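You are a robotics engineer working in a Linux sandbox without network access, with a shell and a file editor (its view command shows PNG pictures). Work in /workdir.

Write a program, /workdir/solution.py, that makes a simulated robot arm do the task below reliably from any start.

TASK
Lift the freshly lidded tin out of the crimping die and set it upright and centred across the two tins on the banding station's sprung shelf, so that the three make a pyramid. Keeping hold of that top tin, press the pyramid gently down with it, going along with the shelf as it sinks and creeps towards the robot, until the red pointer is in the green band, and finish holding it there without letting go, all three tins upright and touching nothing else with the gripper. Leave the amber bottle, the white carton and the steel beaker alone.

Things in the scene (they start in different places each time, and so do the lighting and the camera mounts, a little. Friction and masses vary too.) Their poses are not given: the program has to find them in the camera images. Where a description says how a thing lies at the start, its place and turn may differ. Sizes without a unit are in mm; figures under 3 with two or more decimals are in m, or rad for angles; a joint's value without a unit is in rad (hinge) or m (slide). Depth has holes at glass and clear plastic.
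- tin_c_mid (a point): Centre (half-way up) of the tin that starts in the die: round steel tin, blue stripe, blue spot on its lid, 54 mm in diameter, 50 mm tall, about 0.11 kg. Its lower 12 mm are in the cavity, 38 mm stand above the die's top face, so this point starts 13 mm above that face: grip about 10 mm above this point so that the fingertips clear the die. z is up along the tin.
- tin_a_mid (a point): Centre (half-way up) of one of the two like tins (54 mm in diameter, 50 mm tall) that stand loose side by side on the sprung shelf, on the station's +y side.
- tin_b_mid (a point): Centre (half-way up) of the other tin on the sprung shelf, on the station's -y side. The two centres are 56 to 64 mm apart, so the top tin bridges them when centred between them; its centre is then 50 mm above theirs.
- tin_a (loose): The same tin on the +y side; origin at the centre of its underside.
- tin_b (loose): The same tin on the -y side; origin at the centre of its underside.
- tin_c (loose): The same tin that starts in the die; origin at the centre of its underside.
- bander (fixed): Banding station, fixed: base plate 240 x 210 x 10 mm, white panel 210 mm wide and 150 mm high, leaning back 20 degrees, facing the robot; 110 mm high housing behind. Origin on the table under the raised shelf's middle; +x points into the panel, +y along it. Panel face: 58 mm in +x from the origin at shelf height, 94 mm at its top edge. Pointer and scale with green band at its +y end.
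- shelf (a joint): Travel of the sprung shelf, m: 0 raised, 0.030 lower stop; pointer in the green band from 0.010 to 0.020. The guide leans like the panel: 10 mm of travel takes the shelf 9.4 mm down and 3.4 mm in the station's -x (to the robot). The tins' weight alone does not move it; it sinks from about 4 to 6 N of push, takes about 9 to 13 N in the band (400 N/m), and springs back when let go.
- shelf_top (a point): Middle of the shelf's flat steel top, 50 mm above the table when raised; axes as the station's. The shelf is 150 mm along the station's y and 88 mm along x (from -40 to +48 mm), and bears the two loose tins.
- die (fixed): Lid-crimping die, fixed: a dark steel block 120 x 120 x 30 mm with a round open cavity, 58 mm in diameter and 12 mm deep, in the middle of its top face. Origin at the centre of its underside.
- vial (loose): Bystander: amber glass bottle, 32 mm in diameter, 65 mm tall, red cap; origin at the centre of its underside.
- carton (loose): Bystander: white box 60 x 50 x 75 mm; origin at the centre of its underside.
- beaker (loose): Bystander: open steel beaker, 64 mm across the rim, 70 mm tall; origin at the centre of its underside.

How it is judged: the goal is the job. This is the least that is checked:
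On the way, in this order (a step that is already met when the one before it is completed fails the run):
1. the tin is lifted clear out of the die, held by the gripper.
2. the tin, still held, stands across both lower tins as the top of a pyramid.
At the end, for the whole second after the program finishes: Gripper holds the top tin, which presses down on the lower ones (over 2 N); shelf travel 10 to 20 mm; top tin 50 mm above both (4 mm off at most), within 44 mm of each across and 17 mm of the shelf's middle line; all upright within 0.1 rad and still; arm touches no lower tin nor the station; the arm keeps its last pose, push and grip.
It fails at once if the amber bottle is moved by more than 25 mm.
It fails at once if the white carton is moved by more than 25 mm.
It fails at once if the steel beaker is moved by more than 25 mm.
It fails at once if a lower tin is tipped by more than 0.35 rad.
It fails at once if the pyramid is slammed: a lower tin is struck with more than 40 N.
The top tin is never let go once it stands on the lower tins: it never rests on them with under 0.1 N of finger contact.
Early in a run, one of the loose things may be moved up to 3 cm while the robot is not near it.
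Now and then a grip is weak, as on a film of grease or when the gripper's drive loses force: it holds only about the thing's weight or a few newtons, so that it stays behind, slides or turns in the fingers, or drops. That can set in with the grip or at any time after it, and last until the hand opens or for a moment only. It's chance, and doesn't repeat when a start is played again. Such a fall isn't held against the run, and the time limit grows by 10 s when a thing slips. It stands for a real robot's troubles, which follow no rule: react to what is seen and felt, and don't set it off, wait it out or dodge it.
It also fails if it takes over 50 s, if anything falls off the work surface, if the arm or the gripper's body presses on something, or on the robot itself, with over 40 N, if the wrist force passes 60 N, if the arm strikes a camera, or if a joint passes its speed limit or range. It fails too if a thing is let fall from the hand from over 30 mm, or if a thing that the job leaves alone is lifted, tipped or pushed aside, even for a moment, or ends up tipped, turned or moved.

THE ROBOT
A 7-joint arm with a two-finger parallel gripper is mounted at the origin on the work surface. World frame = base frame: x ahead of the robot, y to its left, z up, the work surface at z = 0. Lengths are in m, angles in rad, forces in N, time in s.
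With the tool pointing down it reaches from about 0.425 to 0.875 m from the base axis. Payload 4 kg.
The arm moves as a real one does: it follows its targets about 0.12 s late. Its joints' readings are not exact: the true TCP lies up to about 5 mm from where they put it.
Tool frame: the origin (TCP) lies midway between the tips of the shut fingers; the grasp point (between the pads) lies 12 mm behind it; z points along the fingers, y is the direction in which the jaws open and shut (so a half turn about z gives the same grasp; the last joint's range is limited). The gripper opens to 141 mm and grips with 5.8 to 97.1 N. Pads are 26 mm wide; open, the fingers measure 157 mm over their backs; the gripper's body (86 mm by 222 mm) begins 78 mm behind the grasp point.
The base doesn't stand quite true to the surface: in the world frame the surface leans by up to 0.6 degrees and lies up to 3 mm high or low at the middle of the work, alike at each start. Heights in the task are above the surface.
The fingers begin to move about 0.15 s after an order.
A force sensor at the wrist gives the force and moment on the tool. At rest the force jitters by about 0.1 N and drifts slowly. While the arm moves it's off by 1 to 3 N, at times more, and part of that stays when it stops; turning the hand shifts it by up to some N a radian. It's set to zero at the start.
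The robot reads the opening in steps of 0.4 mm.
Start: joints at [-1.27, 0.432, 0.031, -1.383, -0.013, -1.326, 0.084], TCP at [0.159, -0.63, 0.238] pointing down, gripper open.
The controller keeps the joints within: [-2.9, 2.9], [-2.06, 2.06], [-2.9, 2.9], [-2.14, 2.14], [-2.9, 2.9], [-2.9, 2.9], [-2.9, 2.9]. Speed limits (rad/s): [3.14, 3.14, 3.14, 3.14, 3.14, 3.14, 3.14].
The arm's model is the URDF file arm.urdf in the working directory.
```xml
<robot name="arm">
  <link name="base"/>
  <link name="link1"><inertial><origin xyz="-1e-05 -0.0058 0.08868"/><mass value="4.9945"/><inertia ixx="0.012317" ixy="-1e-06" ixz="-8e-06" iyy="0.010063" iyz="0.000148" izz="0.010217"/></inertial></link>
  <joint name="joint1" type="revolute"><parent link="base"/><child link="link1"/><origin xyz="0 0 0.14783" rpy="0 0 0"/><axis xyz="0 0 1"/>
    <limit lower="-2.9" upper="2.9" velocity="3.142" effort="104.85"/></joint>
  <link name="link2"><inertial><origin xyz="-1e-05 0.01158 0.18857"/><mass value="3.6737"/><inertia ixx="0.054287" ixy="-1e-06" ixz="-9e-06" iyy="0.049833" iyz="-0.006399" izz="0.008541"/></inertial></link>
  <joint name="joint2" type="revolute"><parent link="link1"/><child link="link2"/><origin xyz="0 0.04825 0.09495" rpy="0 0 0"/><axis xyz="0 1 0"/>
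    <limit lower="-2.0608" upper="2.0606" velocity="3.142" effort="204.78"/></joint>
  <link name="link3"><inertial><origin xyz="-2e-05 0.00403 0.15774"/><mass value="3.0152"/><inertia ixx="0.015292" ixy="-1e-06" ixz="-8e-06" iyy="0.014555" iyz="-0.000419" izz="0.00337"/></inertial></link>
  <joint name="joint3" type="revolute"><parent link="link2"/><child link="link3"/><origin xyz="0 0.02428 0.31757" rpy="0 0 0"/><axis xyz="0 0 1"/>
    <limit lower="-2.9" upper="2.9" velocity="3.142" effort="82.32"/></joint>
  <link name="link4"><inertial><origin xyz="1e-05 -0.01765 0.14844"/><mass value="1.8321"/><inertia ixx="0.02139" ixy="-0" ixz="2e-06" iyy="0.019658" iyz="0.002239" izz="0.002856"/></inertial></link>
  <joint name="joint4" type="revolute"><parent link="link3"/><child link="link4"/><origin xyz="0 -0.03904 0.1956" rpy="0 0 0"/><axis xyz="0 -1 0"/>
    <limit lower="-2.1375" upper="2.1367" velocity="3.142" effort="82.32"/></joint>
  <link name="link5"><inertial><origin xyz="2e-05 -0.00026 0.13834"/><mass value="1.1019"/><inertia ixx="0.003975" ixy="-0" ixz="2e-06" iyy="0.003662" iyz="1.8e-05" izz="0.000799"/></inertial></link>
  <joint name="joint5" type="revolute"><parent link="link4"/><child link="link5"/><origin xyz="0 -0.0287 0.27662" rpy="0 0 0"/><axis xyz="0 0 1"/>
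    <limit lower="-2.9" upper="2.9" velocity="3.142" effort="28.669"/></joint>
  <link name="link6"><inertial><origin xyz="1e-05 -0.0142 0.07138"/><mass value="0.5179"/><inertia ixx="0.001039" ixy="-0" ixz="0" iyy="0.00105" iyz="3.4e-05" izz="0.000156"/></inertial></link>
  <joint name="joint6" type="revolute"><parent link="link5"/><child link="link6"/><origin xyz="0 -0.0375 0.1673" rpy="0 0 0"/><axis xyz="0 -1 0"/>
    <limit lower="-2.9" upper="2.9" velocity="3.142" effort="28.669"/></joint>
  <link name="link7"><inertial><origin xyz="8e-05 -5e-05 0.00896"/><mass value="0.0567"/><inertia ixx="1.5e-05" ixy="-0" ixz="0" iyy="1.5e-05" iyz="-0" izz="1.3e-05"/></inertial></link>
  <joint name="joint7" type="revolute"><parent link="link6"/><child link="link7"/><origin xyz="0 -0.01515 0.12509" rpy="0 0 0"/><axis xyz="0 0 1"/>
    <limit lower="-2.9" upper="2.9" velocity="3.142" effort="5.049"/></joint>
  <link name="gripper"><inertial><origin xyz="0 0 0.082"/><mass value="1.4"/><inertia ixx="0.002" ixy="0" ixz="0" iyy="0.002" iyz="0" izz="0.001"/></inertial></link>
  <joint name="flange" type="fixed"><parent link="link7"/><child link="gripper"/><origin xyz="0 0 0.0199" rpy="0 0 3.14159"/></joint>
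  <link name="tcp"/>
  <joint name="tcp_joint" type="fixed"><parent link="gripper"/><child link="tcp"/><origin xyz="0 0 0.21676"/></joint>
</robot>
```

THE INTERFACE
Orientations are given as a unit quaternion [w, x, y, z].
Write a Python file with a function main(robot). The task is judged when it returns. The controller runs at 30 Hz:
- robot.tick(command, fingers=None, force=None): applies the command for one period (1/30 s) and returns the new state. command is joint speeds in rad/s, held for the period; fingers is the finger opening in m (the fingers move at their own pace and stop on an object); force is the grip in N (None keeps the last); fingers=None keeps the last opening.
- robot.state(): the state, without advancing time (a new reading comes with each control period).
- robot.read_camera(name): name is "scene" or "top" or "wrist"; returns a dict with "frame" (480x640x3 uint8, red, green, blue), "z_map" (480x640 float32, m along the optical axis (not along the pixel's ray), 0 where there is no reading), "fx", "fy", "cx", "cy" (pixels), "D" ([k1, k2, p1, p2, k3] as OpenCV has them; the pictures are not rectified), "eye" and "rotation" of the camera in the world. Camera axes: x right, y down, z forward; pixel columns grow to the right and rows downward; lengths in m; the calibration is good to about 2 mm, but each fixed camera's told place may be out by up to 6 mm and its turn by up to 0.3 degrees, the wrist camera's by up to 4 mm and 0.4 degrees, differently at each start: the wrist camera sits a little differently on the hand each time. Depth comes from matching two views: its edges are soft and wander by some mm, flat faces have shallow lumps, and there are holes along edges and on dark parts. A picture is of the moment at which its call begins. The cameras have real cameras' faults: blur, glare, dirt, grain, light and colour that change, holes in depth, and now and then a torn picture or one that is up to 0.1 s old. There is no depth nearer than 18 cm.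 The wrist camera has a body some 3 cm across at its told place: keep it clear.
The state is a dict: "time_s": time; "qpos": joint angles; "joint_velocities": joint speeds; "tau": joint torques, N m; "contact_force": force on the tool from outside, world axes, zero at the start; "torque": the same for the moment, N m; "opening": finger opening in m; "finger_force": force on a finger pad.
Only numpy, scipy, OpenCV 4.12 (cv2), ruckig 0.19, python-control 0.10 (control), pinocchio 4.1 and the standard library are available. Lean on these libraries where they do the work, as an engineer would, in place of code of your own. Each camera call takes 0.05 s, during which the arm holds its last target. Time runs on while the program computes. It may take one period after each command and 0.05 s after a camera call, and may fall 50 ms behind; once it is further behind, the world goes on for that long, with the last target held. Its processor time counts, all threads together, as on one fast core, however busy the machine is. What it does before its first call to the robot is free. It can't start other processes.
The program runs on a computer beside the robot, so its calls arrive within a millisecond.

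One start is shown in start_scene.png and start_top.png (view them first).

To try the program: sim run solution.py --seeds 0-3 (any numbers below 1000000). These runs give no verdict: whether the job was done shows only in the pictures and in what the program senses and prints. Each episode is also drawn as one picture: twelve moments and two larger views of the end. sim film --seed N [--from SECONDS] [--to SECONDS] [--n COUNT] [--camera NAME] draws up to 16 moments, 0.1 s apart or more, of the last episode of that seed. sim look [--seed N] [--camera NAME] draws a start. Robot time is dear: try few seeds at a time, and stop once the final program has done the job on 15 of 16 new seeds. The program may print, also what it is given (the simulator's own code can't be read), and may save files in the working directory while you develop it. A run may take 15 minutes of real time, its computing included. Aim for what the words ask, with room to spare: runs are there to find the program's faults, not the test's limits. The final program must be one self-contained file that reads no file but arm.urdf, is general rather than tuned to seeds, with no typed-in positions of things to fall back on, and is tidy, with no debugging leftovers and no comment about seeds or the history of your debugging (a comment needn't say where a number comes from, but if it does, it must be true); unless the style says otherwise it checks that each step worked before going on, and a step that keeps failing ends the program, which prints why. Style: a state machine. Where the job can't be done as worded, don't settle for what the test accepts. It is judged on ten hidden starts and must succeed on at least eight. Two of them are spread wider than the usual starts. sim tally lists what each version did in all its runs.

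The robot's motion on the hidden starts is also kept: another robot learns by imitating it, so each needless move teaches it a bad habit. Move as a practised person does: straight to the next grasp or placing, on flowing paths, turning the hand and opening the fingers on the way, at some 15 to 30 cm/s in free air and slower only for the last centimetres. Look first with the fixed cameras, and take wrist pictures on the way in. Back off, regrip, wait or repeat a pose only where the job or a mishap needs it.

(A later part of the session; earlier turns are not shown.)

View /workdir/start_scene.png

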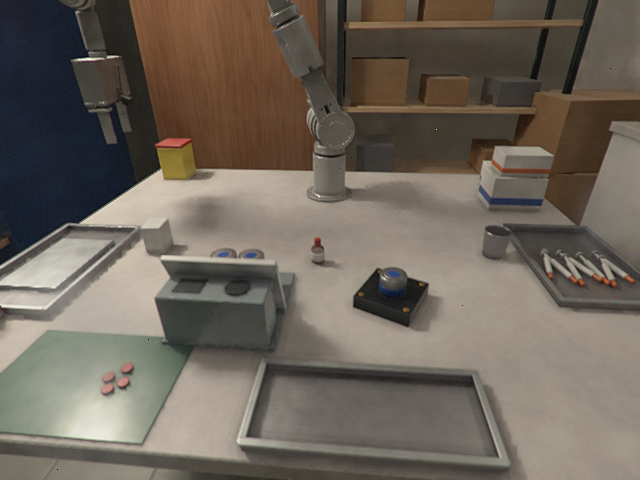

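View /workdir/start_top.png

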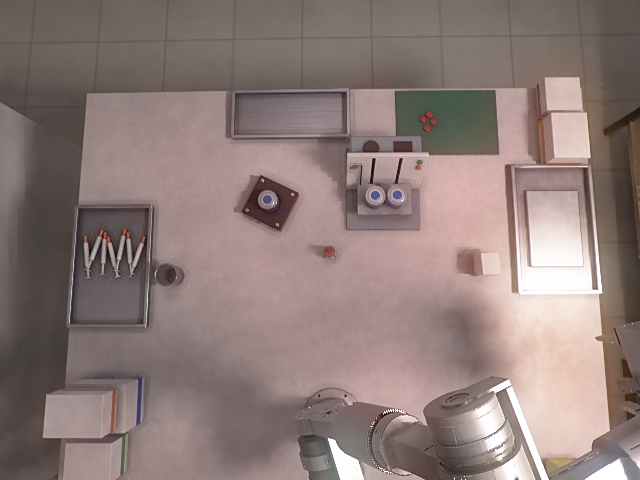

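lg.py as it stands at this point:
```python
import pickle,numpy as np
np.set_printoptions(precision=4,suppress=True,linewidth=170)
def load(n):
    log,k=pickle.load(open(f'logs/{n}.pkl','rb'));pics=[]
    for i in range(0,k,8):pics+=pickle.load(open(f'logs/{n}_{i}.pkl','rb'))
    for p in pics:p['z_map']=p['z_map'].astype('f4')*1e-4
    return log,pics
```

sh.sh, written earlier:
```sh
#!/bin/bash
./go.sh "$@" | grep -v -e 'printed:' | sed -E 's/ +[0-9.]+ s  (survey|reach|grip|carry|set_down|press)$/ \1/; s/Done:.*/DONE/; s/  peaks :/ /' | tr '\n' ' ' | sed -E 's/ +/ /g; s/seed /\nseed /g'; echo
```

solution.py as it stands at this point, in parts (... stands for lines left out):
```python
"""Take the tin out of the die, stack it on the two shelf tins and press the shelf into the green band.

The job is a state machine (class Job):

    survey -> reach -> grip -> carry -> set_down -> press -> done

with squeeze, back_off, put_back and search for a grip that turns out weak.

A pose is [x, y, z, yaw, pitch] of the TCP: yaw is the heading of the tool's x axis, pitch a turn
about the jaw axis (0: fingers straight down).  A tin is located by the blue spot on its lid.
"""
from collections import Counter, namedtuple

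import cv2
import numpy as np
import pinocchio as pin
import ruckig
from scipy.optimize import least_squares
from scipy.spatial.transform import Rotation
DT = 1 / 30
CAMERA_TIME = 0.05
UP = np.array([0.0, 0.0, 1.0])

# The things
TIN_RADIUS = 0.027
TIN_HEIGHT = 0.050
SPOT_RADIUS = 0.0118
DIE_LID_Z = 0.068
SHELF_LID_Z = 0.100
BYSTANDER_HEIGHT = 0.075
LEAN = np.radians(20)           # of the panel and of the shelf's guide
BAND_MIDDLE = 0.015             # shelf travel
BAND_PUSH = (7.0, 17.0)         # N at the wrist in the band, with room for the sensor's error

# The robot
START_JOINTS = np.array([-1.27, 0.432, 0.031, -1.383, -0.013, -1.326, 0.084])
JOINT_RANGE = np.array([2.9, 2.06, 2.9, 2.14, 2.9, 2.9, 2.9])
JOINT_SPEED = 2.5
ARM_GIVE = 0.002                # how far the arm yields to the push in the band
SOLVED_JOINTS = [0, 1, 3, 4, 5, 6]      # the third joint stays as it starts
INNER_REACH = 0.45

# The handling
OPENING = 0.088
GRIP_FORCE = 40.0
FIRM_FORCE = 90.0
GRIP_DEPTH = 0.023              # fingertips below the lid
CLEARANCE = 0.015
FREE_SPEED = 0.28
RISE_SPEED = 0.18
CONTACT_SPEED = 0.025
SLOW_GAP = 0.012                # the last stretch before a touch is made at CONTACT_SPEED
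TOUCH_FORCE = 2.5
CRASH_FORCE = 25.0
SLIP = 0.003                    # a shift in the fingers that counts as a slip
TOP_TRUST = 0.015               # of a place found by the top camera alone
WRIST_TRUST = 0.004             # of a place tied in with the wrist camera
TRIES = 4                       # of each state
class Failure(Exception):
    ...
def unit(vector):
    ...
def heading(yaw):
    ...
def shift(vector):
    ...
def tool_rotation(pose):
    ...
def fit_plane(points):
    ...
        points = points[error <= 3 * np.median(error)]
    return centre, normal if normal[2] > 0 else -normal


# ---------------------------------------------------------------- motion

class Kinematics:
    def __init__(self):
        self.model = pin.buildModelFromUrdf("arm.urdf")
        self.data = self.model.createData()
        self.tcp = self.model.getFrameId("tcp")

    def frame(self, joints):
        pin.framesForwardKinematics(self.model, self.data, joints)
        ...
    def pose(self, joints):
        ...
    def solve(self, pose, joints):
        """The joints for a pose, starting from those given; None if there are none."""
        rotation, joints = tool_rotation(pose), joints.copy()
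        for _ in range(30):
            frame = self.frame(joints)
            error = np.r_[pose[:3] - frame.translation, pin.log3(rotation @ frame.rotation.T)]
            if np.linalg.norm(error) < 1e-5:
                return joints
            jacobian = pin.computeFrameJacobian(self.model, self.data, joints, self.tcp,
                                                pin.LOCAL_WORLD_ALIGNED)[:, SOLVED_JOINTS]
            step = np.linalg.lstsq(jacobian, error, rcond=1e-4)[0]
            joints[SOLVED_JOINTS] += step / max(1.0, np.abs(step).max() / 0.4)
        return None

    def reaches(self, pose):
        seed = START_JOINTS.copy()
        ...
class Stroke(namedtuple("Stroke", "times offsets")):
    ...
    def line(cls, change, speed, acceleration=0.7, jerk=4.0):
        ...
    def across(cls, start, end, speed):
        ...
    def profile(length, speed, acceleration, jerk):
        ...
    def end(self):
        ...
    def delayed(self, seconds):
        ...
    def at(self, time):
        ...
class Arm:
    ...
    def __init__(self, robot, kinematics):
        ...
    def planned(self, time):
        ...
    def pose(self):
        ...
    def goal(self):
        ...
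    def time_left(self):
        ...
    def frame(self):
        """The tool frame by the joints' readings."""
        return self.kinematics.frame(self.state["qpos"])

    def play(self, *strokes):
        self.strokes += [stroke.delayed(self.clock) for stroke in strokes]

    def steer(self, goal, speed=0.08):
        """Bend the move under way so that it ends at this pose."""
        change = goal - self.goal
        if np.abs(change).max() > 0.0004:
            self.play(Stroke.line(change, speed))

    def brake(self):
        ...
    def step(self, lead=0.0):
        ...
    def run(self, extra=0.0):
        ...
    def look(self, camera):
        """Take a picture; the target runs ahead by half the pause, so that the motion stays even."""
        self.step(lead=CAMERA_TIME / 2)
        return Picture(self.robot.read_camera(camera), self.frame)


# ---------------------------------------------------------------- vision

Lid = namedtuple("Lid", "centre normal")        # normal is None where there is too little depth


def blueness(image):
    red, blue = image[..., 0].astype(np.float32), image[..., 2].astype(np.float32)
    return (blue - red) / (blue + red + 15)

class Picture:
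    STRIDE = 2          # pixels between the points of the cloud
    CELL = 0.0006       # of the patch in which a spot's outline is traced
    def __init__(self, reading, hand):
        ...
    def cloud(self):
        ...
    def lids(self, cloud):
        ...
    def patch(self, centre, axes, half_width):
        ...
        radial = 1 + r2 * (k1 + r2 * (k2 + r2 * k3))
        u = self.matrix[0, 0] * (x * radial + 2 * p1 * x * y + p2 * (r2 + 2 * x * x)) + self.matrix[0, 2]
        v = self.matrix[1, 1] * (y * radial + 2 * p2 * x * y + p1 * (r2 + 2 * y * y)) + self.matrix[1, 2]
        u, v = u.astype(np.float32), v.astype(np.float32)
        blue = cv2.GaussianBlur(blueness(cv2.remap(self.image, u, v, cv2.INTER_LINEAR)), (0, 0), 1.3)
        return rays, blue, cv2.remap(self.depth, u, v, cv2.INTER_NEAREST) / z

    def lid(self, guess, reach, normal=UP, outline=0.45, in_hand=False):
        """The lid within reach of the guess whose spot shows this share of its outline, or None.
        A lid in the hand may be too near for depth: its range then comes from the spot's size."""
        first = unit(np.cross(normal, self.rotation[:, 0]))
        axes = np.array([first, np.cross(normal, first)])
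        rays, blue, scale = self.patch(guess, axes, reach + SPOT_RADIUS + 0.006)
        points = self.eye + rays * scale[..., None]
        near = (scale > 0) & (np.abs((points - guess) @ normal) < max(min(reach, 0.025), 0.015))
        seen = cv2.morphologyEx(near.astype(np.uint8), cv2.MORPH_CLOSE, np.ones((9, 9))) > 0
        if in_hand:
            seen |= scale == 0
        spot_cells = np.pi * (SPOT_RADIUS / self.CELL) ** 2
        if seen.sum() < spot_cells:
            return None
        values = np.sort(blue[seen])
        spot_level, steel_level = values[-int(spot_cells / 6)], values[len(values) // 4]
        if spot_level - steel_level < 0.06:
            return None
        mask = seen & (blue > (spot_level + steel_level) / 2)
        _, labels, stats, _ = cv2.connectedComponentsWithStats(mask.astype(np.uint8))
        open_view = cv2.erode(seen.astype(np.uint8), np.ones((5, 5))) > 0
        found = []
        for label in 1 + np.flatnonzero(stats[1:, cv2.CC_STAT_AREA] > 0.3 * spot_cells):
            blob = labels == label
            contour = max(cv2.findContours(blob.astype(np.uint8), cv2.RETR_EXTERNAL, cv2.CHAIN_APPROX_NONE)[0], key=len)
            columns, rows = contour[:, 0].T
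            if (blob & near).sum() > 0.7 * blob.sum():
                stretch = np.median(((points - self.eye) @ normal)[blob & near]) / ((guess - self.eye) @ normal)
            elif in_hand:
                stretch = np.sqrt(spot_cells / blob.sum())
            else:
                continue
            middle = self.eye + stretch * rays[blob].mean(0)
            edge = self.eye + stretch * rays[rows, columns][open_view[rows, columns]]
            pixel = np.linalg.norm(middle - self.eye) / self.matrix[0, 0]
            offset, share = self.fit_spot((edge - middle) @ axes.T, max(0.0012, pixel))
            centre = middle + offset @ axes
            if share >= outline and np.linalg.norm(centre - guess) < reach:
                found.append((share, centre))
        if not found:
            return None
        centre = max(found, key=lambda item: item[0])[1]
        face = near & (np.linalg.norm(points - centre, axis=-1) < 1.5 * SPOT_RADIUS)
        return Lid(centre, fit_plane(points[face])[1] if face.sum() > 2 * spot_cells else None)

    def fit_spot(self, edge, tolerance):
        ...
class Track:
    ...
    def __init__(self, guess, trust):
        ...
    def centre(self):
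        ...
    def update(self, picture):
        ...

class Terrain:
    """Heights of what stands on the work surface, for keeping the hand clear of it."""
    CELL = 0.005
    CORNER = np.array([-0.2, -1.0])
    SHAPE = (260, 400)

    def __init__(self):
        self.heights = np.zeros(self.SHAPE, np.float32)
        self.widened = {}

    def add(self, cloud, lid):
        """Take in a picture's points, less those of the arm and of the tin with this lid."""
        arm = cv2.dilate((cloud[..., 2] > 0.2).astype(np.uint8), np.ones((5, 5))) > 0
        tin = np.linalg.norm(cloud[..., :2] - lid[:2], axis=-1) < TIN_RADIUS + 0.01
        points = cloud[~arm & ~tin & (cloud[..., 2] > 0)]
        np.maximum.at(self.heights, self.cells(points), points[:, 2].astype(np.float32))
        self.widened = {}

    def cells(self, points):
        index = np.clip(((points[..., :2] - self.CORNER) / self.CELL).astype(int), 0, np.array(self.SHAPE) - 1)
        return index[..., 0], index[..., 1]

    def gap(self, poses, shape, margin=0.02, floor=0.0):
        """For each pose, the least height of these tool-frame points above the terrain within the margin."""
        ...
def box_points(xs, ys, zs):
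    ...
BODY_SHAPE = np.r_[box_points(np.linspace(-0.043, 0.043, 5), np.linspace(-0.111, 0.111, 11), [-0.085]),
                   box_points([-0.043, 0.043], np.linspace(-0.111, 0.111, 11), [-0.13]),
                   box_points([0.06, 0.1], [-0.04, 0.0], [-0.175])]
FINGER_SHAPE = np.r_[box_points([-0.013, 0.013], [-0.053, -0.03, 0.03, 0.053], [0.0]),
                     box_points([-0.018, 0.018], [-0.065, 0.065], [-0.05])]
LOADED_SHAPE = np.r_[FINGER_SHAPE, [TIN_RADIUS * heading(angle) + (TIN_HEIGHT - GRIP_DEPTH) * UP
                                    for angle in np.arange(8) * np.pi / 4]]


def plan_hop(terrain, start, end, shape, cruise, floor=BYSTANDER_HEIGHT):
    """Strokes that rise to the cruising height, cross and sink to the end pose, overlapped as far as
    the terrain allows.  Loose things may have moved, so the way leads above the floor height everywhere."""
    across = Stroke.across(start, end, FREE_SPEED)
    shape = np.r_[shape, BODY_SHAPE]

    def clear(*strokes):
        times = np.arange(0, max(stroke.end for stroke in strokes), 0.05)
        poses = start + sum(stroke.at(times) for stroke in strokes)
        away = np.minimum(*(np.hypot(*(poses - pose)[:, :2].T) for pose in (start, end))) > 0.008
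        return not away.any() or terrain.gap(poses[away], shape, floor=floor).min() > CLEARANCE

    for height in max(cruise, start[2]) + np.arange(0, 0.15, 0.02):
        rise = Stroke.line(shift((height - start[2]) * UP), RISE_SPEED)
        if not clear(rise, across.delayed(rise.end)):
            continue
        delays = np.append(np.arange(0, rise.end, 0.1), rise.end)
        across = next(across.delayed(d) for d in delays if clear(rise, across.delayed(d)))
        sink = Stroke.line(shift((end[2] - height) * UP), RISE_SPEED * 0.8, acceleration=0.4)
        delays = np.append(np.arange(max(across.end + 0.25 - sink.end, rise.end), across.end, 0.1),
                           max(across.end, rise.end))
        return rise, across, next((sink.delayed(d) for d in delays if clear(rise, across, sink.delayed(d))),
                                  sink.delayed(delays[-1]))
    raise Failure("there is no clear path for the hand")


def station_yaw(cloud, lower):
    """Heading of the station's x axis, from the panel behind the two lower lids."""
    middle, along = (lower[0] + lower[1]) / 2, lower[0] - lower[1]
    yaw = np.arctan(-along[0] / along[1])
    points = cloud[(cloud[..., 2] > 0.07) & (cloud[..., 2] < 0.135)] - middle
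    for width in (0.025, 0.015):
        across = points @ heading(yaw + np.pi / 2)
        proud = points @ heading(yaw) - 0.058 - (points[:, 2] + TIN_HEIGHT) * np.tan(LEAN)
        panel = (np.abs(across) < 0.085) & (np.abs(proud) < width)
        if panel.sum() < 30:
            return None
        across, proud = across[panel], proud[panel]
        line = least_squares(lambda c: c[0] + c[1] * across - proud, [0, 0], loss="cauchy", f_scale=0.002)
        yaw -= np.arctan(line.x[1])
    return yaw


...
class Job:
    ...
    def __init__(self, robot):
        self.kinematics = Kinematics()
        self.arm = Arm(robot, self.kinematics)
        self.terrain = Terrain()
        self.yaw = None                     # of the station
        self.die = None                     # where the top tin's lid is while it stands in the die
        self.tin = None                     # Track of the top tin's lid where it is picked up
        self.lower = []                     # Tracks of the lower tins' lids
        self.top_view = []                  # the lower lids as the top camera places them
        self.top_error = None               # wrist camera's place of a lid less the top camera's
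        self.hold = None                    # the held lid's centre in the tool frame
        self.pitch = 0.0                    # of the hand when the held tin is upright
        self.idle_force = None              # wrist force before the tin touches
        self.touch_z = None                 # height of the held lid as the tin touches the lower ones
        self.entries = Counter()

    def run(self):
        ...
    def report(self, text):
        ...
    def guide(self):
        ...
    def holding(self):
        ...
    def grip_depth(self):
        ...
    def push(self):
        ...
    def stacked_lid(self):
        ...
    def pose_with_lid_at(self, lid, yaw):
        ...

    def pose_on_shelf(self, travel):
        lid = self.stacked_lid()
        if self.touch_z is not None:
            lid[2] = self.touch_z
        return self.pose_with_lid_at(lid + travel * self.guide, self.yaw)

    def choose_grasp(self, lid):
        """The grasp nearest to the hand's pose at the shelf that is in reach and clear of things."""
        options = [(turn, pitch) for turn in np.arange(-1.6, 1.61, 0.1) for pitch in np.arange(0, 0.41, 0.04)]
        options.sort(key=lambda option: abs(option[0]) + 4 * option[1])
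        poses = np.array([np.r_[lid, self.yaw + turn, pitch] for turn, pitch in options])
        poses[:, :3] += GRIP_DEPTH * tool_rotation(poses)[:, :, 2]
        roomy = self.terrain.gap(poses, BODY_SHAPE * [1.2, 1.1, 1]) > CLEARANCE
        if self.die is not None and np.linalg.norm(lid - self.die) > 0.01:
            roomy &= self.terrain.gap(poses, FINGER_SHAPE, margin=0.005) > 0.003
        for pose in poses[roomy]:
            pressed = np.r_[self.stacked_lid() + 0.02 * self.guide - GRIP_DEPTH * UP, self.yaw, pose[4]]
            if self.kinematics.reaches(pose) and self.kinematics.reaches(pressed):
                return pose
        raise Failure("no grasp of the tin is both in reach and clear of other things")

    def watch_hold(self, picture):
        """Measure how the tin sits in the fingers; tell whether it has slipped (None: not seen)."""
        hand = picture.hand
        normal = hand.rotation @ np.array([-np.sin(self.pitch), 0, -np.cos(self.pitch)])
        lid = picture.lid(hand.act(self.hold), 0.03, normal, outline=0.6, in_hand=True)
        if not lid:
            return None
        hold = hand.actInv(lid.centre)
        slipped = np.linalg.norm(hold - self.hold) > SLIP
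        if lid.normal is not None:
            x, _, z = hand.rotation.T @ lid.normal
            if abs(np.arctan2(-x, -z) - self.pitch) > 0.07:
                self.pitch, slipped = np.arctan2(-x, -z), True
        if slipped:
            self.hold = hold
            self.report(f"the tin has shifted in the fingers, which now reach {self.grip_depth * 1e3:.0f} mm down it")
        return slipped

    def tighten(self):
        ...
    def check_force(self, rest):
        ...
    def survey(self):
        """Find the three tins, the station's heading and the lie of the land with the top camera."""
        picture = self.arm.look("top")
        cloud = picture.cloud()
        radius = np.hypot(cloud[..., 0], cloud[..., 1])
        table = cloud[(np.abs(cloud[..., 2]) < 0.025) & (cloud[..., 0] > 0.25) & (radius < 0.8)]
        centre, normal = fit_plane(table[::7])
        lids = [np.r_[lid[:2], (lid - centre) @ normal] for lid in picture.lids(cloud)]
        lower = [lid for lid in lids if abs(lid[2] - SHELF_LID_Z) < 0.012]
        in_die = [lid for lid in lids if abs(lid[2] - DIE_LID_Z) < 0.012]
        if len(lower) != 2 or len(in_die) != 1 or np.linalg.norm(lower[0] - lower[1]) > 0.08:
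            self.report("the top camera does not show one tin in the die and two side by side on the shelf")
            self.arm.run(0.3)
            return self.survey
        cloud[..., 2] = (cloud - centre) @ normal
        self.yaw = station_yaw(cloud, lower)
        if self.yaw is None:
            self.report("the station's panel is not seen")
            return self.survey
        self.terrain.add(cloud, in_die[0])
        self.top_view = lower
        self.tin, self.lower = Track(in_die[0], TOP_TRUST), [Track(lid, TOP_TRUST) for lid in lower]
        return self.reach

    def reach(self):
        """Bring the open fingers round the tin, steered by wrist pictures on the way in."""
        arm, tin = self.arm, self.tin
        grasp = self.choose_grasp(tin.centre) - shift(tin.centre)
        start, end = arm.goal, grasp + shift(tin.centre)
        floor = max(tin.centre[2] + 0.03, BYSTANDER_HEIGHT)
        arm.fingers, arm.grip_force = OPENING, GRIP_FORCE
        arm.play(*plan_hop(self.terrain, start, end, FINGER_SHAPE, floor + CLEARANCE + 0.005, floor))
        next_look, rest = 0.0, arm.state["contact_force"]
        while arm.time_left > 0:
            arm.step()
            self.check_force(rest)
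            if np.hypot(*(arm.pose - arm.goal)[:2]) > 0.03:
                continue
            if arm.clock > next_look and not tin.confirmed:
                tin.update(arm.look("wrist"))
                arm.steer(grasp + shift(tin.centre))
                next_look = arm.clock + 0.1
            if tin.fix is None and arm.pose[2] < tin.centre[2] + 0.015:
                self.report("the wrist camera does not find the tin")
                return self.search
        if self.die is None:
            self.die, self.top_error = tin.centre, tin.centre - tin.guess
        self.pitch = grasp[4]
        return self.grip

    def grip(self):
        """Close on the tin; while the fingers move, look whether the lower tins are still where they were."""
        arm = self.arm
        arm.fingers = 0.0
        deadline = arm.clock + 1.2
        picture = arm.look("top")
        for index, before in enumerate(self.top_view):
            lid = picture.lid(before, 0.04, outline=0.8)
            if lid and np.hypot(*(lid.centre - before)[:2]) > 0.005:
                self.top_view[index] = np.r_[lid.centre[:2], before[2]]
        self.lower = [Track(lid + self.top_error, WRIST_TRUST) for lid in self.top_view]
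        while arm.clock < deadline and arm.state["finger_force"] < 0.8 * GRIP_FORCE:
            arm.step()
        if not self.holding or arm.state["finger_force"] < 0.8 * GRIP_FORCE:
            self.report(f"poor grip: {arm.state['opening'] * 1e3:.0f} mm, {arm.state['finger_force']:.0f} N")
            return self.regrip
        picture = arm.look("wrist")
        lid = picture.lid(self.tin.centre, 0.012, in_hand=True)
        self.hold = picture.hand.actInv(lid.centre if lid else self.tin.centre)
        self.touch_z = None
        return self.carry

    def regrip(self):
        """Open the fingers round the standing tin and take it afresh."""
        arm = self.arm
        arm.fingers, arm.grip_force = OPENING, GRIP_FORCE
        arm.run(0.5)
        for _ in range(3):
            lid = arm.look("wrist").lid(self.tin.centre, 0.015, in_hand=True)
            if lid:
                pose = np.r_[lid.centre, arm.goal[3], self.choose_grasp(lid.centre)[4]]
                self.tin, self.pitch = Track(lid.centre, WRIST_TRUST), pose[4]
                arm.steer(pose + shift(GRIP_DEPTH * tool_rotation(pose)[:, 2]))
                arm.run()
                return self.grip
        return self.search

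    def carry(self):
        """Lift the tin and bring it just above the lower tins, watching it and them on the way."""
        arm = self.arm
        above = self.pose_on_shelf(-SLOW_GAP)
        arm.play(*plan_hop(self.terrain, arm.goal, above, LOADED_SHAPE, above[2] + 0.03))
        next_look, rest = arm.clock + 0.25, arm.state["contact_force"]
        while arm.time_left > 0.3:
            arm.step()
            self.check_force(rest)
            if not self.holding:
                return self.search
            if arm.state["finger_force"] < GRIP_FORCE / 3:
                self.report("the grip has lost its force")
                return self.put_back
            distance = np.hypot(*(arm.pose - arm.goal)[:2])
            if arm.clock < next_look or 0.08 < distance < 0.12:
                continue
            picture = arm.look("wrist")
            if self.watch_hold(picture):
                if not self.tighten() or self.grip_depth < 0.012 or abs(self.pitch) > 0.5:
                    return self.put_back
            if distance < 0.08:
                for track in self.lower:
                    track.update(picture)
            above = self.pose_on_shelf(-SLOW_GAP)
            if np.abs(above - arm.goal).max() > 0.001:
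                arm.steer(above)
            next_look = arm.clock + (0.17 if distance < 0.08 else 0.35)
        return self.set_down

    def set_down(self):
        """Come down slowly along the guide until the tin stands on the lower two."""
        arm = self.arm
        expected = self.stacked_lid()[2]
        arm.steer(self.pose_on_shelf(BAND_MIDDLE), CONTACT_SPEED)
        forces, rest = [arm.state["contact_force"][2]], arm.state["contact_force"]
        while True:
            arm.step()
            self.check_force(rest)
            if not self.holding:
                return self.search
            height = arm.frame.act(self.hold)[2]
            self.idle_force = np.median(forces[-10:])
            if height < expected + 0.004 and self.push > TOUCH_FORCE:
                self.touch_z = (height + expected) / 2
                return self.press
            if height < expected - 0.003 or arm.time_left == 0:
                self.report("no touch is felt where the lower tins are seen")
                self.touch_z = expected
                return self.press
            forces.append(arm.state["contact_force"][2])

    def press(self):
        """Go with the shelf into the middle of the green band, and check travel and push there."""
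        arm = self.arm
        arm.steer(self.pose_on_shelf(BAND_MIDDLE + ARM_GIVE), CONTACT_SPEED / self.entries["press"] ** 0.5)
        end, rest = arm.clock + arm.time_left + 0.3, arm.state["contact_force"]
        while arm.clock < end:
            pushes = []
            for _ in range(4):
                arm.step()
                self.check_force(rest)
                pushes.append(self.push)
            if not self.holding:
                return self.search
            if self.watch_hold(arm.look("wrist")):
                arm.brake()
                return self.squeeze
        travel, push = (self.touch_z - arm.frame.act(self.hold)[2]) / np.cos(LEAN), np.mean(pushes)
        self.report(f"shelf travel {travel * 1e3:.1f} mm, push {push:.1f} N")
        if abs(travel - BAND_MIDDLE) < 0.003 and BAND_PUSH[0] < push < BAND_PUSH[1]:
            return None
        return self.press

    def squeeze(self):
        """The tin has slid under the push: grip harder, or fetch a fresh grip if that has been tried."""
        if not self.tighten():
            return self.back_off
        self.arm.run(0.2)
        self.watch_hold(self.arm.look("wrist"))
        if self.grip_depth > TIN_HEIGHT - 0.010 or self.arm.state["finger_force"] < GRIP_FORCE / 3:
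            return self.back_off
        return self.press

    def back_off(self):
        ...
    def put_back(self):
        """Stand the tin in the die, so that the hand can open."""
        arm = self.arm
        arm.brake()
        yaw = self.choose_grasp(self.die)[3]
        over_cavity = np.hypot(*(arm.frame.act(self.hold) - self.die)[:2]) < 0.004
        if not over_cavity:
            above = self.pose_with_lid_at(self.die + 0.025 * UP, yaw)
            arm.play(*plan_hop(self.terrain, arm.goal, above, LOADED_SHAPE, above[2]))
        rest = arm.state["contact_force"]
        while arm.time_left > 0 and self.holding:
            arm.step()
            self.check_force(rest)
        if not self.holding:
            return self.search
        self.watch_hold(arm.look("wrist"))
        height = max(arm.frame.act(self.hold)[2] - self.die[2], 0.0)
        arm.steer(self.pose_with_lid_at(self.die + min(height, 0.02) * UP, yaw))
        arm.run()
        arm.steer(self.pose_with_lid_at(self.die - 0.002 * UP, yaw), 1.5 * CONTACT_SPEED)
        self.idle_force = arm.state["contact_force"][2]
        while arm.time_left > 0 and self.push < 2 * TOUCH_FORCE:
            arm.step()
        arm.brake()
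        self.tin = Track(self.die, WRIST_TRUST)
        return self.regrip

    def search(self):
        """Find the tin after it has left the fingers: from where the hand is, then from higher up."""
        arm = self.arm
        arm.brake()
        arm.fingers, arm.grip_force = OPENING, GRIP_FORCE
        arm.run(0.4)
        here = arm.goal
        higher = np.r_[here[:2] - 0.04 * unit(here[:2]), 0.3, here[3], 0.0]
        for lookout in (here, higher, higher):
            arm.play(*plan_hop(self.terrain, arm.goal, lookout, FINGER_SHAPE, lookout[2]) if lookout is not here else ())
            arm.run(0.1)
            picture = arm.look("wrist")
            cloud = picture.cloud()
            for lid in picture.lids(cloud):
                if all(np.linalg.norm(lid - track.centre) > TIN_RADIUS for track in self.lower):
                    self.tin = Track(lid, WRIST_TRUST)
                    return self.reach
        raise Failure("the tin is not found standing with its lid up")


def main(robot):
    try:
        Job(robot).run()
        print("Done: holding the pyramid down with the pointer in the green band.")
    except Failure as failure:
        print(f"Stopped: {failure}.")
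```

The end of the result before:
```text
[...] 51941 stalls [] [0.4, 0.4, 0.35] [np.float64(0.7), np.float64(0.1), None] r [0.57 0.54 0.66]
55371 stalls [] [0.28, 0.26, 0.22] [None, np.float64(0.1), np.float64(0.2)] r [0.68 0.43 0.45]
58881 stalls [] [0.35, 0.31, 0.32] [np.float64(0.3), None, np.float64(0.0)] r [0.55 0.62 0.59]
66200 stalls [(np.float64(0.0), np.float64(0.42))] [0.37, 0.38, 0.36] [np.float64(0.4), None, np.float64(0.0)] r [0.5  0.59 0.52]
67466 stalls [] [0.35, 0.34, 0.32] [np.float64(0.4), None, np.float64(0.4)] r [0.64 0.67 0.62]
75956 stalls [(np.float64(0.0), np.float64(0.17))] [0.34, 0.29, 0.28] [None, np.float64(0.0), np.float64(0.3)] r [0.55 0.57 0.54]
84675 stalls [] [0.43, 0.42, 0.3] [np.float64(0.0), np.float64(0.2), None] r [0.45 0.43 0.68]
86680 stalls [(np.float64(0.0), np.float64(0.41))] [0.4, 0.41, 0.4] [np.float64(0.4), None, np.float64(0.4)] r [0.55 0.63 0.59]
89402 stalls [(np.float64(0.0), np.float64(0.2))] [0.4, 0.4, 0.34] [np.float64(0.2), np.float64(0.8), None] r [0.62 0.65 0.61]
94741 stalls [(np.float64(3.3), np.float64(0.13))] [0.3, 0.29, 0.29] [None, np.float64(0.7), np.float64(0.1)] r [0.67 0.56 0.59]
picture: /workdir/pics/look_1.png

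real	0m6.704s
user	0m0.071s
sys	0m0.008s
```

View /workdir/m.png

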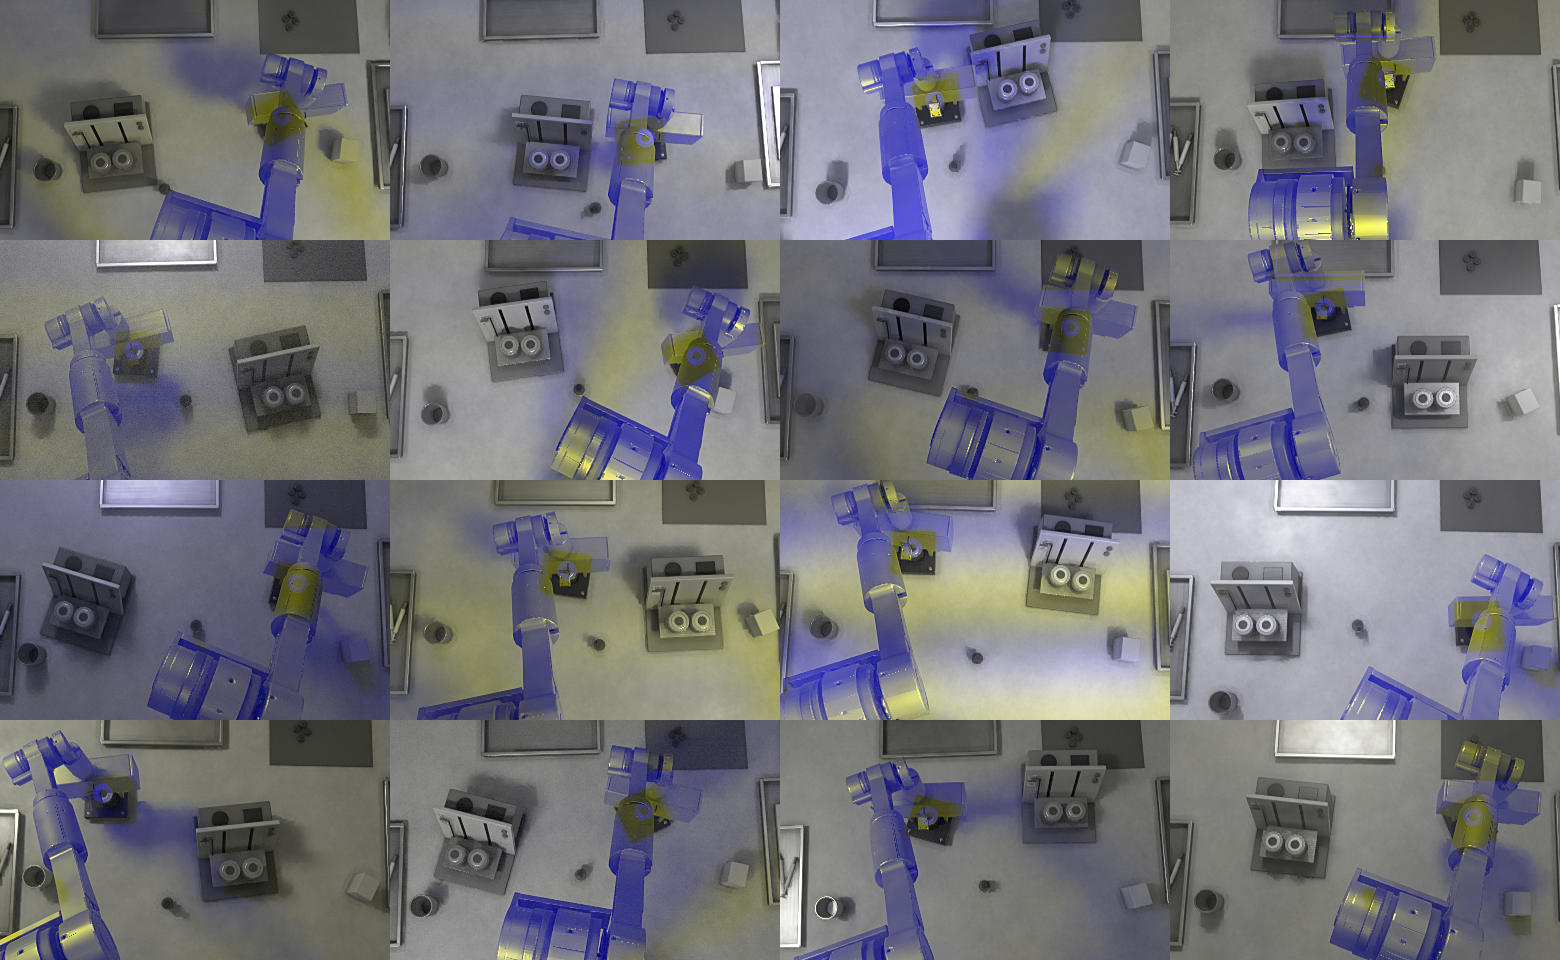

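```bash
cd /workdir; python - <<'E'
s=open('solution.py').read()
def rep(a,b):
    global s
    assert s.count(a)==1,(s.count(a),a);s=s.replace(a,b)
def between(a,b,new):
    global s
    i=s.index(a);j=s.index(b,i);s=s[:i]+new+s[j:]
rep("FREE_SPEED = 0.28\nRISE_SPEED = 0.18","FREE_SPEED = 0.26\nRISE_SPEED = 0.17")
rep("with squeeze, back_off, put_back and search for","with squeeze, back_off, put_back, regrip and search for")
rep("DIE_LID_Z = 0.068\n","DIE_LID_Z = 0.068\nDIE_TOP_Z = 0.030\n")
rep("FIRM_FORCE = 90.0\n","FIRM_FORCE = 90.0\nWEAK_FORCE = 13.0               # on a pad: below this the grip cannot bear the push\n")
s=s.replace('GRIP_FORCE / 3','WEAK_FORCE')
# lid size calibration
rep('Lid = namedtuple("Lid", "centre normal")        # normal is None where there is too little depth',
    '# normal is None where there is too little depth; size is the radius that the spot appears to have\nLid = namedtuple("Lid", "centre normal size")')
rep('outline=0.45, in_hand=False):','outline=0.45, size=None):')
rep("A lid in the hand may be too near for depth: its range then comes from the spot's size.","A lid in the hand may be too near for depth: its range then comes from the spot's size, if given.")
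rep("        if in_hand:\n            seen |= scale == 0","        if size:\n            seen |= scale == 0")
rep("""            if (blob & near).sum() > 0.7""","""            radius = np.sqrt(blob.sum() / np.pi) * self.CELL
            if (blob & near).sum() > 0.7""")
rep("            elif in_hand:\n                stretch = np.sqrt(spot_cells / blob.sum())","            elif size:\n                stretch = size / radius")
rep("found.append((share, centre))","found.append((share, centre, stretch * radius))")
rep("centre = max(found, key=lambda item: item[0])[1]","_, centre, radius = max(found, key=lambda item: item[0])")
rep("if face.sum() > 2 * spot_cells else None)","if face.sum() > 2 * spot_cells else None, radius)")
rep("outline=0.6, in_hand=True)","outline=0.6, size=self.spot_size)")
rep("0.012, in_hand=True)","0.012, size=self.spot_size)")
rep("0.015, in_hand=True)","0.015, size=self.spot_size)")
rep("""        if lid.normal is not None:
            x, _, z""","""        if lid.normal is not None:
            if abs(lid.size / SPOT_RADIUS - 1) < 0.04:
                self.spot_size = lid.size
            x, _, z""")
rep("        self.pitch = 0.0 ","        self.spot_size = SPOT_RADIUS        # as it appears in the hand\n        self.pitch = 0.0 ")
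rep("        self.entries = Counter()","        self.aim = BAND_MIDDLE + ARM_GIVE   # the shelf travel that is ordered\n        self.entries = Counter()")
# terrain
between("    def __init__(self):\n        self.heights","    def cells(",'''    def __init__(self, cloud, lid):
        """From the top camera's points, less those of the arm and of the tin with this lid."""
        arm = cv2.dilate((cloud[..., 2] > 0.2).astype(np.uint8), np.ones((5, 5))) > 0
        tin = np.linalg.norm(cloud[..., :2] - lid[:2], axis=-1) < TIN_RADIUS + 0.01
        points = cloud[~arm & ~tin & (cloud[..., 2] > 0)]
        self.heights = np.zeros(self.SHAPE, np.float32)
        np.maximum.at(self.heights, self.cells(points), points[:, 2].astype(np.float32))
        self.widened = {}

''')
rep("self.terrain = Terrain()","self.terrain = None")
rep("self.terrain.add(cloud, in_die[0])","self.terrain = Terrain(cloud, in_die[0])")
between("def plan_hop(","def station_yaw(",'''def plan_hop(terrain, start, end, shape, arch=0.0, floor=BYSTANDER_HEIGHT):
    """Strokes that rise to at least `arch` above the end pose, cross, and sink to it, overlapped as far as
    the terrain allows.  Loose things may have moved, so the way leads above the floor height everywhere."""
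    across = Stroke.across(start, end, FREE_SPEED)
    shape = np.r_[shape, BODY_SHAPE]

    def clear(*strokes):
        times = np.arange(0, max(stroke.end for stroke in strokes), 0.05)
        poses = start + sum(stroke.at(times) for stroke in strokes)
        aside = [np.linalg.norm((poses - pose) * [1, 1, 0, 0.1, 0.1], axis=1) for pose in (start, end)]
        between = poses[np.minimum(*aside) > 0.008]
        return len(between) == 0 or terrain.gap(between, shape, floor=floor).min() > CLEARANCE

    for height in max(end[2] + arch, start[2]) + np.arange(0, 0.2, 0.02):
        rise = Stroke.line(shift((height - start[2]) * UP), RISE_SPEED)
        if clear(rise, across.delayed(rise.end)):
            break
    else:
        raise Failure("there is no clear path for the hand")
    delay = next((d for d in np.arange(0, rise.end, 0.1) if clear(rise, across.delayed(d))), rise.end)
    across = across.delayed(delay)
    sink = Stroke.line(shift((end[2] - height) * UP), SINK_SPEED, acceleration=0.4)
    delays = np.arange(max(across.end + 0.25 - sink.end, rise.end), across.end, 0.1)
    delay = next((d for d in delays if clear(rise, across, sink.delayed(d))), max(across.end, rise.end))
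    return rise, across, sink.delayed(delay)


''')
rep("RISE_SPEED = 0.17\n","RISE_SPEED = 0.17\nSINK_SPEED = 0.145\n")
between("    def choose_grasp(","    def watch_hold(",'''    def choose_grasp(self, lid):
        """The grasp nearest to the hand's pose at the shelf that is in reach and clear of things,
        both where the tin stands and at the end of the press."""
        options = [(turn, pitch) for turn in np.arange(-16, 17) * 0.1 for pitch in np.arange(-10, 13) * 0.04]
        options.sort(key=lambda option: abs(option[0]) + 4 * abs(option[1]))
        grasps = np.array([np.r_[lid, self.yaw + turn, pitch] for turn, pitch in options])
        presses = np.array([np.r_[self.stacked_lid() + 0.02 * self.guide, self.yaw, pitch] for _, pitch in options])
        for poses in (grasps, presses):
            poses[:, :3] += GRIP_DEPTH * tool_rotation(poses)[:, :, 2]
        usable = self.terrain.gap(presses, BODY_SHAPE) > CLEARANCE
        if self.die is not None and np.linalg.norm(lid - self.die) > 0.01:
            usable &= self.terrain.gap(grasps, FINGER_SHAPE, margin=0.005) > 0.003
        for margin in (0.03, 0.015):
            for index in np.flatnonzero(usable & (self.terrain.gap(grasps, BODY_SHAPE, margin) > CLEARANCE)):
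                if self.kinematics.reaches(grasps[index]) and self.kinematics.reaches(presses[index]):
                    return grasps[index]
        raise Failure("no grasp of the tin is both in reach and clear of other things")

''')
rep("FINGER_SHAPE, floor + CLEARANCE + 0.005, floor))","FINGER_SHAPE, floor=floor))")
rep("LOADED_SHAPE, above[2] + 0.03))","LOADED_SHAPE, arch=0.03))")
rep("above, LOADED_SHAPE, above[2]))","above, LOADED_SHAPE))")
rep("(0.17 if distance < 0.08 else 0.35)","(0.17 if distance < 0.08 else 0.4)")
rep('''                arm.steer(pose + shift(GRIP_DEPTH * tool_rotation(pose)[:, 2]))
''','''                arm.steer(pose + shift(GRIP_DEPTH * tool_rotation(pose)[:, 2]), tolerance=0.002)
''')
rep('''    def steer(self, goal, speed=0.08):''','''    def steer(self, goal, speed=0.08, tolerance=0.0004):''')
rep("np.abs(change).max() > 0.0004:","np.abs(change).max() > tolerance:")
rep('''            above = self.pose_on_shelf(-SLOW_GAP)
            if np.abs(above - arm.goal).max() > 0.001:
                arm.steer(above)
''','''            arm.steer(self.pose_on_shelf(-SLOW_GAP), tolerance=0.001)
''')
rep("arm.steer(self.pose_on_shelf(BAND_MIDDLE), CONTACT_SPEED)","arm.steer(self.pose_on_shelf(self.aim), CONTACT_SPEED)")
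rep('''        arm.steer(self.pose_on_shelf(BAND_MIDDLE + ARM_GIVE), CONTACT_SPEED / self.entries["press"] ** 0.5)''','''        arm.steer(self.pose_on_shelf(self.aim), 0.6 * CONTACT_SPEED)''')
rep('''            return None
        return self.press
''','''            return None
        self.aim += np.clip(BAND_MIDDLE - travel, -0.002, 0.002)
        return self.press
''')
rep("TIN_HEIGHT - 0.010 or","TIN_HEIGHT - 0.012 or")
rep('''        arm.steer(self.pose_with_lid_at(self.die - 0.002 * UP, yaw), 1.5 * CONTACT_SPEED)''','''        short = max(self.grip_depth + 0.004 - (DIE_LID_Z - DIE_TOP_Z), -0.002)      # fingertips stay off the die
        arm.steer(self.pose_with_lid_at(self.die + short * UP, yaw), 1.5 * CONTACT_SPEED)''')
between("    def search(self):","def main(robot):",'''    def search(self):
        """Find the tin after it has left the fingers: from where the hand is, then from higher up."""
        arm = self.arm
        arm.brake()
        arm.fingers, arm.grip_force = OPENING, GRIP_FORCE
        arm.run(0.4)
        lookout = np.r_[arm.goal[:2] - 0.04 * unit(arm.goal[:2]), 0.3, arm.goal[3], 0.0]
        for attempt in range(4):
            if attempt == 2:
                arm.play(*plan_hop(self.terrain, arm.goal, lookout, FINGER_SHAPE))
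            arm.run(0.1)
            picture = arm.look("wrist")
            for lid in picture.lids(picture.cloud()):
                if all(np.linalg.norm(lid - track.centre) > TIN_RADIUS for track in self.lower):
                    self.tin = Track(lid, WRIST_TRUST)
                    self.tin.update(picture)
                    return self.reach
        raise Failure("the tin is not found standing with its lid up")


''')
rep("def main(robot):\n","def main(robot):\n    cv2.setNumThreads(1)\n")
open('solution.py','w').write(s)
E
cat > stress.py <<'E'
from lg import *;import solution as S,time,collections
rng=np.random.default_rng(0);K=S.Kinematics()
class R:
    def state(s):return dict(qpos=S.START_JOINTS.copy(),time_s=0)
def station(o,yaw):
    g=np.stack(np.meshgrid(np.arange(-.07,.17,.003),np.arange(-.105,.105,.003)),-1).reshape(-1,2);x,y=g.T;z=np.full(len(g),.01)
    z[(x>-.04)&(x<.048)&(abs(y)<.075)]=.05;z[np.hypot(x,abs(y)-.03)<.027]=.1
    z[(x>.1)&(abs(y)<.095)]=.11;k=(x>.048)&(x<.106);z[k]=np.minimum(.05+(x[k]-.058)/.364,.153)
    return np.c_[o+np.outer(x,S.heading(yaw)[:2])+np.outer(y,S.heading(yaw+np.pi/2)[:2]),z]
res=collections.Counter();worst=0;tm=0
for it in range(300):
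    o=rng.uniform([.38,-.4],[.66,.4]);yaw=rng.uniform(-.55,.55);d=rng.uniform([.38,-.4],[.74,.4]);pts=station(o,yaw)
    if np.linalg.norm(pts[:,:2]-d,axis=1).min()<.075:continue
    j=S.Job(R());j.yaw=yaw;lid=np.r_[d,.068];j.terrain=S.Terrain(pts[None],lid)
    j.lower=[S.Track(np.r_[o,.1]+s*.03*S.heading(yaw+np.pi/2),.01) for s in(1,-1)]
    try:
        t=time.time();g=j.choose_grasp(lid);tm=max(tm,time.time()-t);j.pitch=g[4];j.hold=np.array([0,0,-.023]);q=S.START_JOINTS.copy();a=j.pose_on_shelf(-.012)
        for p0,st in((j.arm.goal,S.plan_hop(j.terrain,j.arm.goal,g,S.FINGER_SHAPE,floor=.098)),(g,S.plan_hop(j.terrain,g,a,S.LOADED_SHAPE,arch=.03)),(a,[S.Stroke.line(j.pose_on_shelf(.018)-a,.03)])):
            for t in np.arange(0,max(s.end for s in st)+.1,.1):
                n=K.solve(p0+sum(s.at(t) for s in st),q)
                if n is None or np.any(abs(n)>S.JOINT_RANGE-.01):raise S.Failure('ik')
                worst=max(worst,abs(n-q).max()/.1);q=n
        res['ok']+=1;res['pitched']+=g[4]!=0;res['turned']+=abs(g[3]-yaw)>.05
    except S.Failure as e:res[str(e)]+=1;print(e,o,yaw,d)
print(res,worst,tm)
log,k=pickle.load(open('keep/84911.pkl','rb'));pics=sum([pickle.load(open(f'keep/84911_{i}.pkl','rb')) for i in range(0,k,8)],[])
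for p in pics:p['z_map']=p['z_map']*np.float32(1e-4)
class R2(R):
    def tick(s,*a,**k):return s.state()
    def read_camera(s,n):return pics[0]
j=S.Job(R2());j.survey();j.die=j.tin.centre;P=S.Picture(pics[-1],None);l=min(P.lids(P.cloud()),key=lambda l:l[2]);print(l,j.yaw,j.choose_grasp(l))
E
OMP_NUM_THREADS=1 python stress.py
```

```text
Counter({'ok': 205, 'pitched': np.int64(41), 'turned': np.int64(19)}) 1.4679893483438025 0.22881245613098145
[0.4548 0.1542 0.0529] -0.29135923304599626 [ 0.4555  0.1548  0.0299  0.7086 -0.04  ]
```

```bash
cd /workdir; rm logs/*; cat > hook_base.txt <<'E'

_H=dict(t0=None,over=False,on=False,fake=False)
_tick=_Rec.tick;_state=_Rec.state
def _f(st): return dict(st,finger_force=40.,opening=.0533) if _H['fake'] else st
_Rec.tick=lambda s,*a,**k:_f(_tick(s,*a,**k))
E
cat hook_base.txt > hook_stay.txt; cat >> hook_stay.txt <<'E'
def HOOK(r,c,fingers,force):
    st=r.r.state();t=st['time_s']
    if _H['t0'] is None and st['finger_force']>30:_H['t0']=t
    if _H['t0'] is not None and fingers:_H['over']=True
    _H['fake']=_H['t0'] is not None and not _H['over'] and t-_H['t0']<.55
    if _H['fake']:fingers=.056
    return c,fingers,force
E
cat hook_base.txt > hook_grease.txt; cat >> hook_grease.txt <<'E'
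def HOOK(r,c,fingers,force):
    st=r.r.state();t=st['time_s']
    if _H['t0'] is None and st['finger_force']>30:_H['t0']=t
    if _H['t0'] is not None and fingers:_H['over']=True
    _H['fake']=_H['t0'] is not None and not _H['over']
    if _H['fake']:force=5.8
    return c,fingers,force
E
cat hook_base.txt > hook_drive.txt; cat >> hook_drive.txt <<'E'
def HOOK(r,c,fingers,force):
    st=r.r.state();t=st['time_s']
    if _H['t0'] is None and st['finger_force']>30 and st['contact_force'][2]>9.5:_H['t0']=t
    if _H['t0'] is not None and fingers:_H['over']=True
    if _H['t0'] is not None and not _H['over']:
        force=5.8
        if t-_H['t0']<.12:fingers=.055
    return c,fingers,force
E
./sh.sh 200-201 hook_stay.txt; ./sh.sh 202-203 hook_grease.txt; ./sh.sh 204-205 hook_drive.txt
```

```text

seed 200: ran (12.88 s) {'wrist_N': 10.35, 'joint_speed': 0.17} survey reach grip carry 3.8 s the tin has shifted in the fingers, which now reach 21 mm down it 4.0 s the grip has lost its force 4.0 s put_back 4.2 s search reach grip carry 7.6 s the tin has shifted in the fingers, which now reach 23 mm down it set_down press 11.5 s shelf travel 14.9 mm, push 11.7 N DONE LOG 92429 
seed 201: ran (12.22 s) {'wrist_N': 10.45, 'joint_speed': 0.17} survey reach grip carry 4.3 s the tin has shifted in the fingers, which now reach 20 mm down it 4.5 s the grip has lost its force 4.5 s put_back 4.8 s search reach grip carry set_down press 10.9 s shelf travel 14.2 mm, push 12.0 N DONE LOG 18929 2 run 

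seed 202: ran (8.92 s) {'wrist_N': 10.79, 'joint_speed': 0.19} survey reach grip carry 3.8 s the tin has shifted in the fingers, which now reach 23 mm down it set_down press 7.6 s shelf travel 15.0 mm, push 12.3 N DONE LOG 07448 
seed 203: ran (9.1 s) {'wrist_N': 10.37, 'joint_speed': 0.17} survey reach grip carry set_down press 7.8 s shelf travel 14.8 mm, push 11.6 N DONE LOG 07937 2 run 

seed 204: ran (20.0 s) {'wrist_N': 10.95, 'joint_speed': 0.2} survey reach grip carry set_down press 7.8 s the tin has shifted in the fingers, which now reach 38 mm down it 7.8 s squeeze 8.2 s back_off 8.7 s put_back 12.7 s regrip grip carry set_down press 18.6 s shelf travel 14.6 mm, push 11.9 N DONE LOG 62945 
seed 205: ran (18.7 s) {'wrist_N': 10.43, 'joint_speed': 0.18} survey reach grip carry set_down press 7.5 s the tin has shifted in the fingers, which now reach 40 mm down it 7.5 s squeeze 7.8 s back_off 8.3 s put_back 11.8 s regrip grip carry set_down press 17.4 s shelf travel 14.6 mm, push 11.4 N DONE LOG 22579 2 run
```

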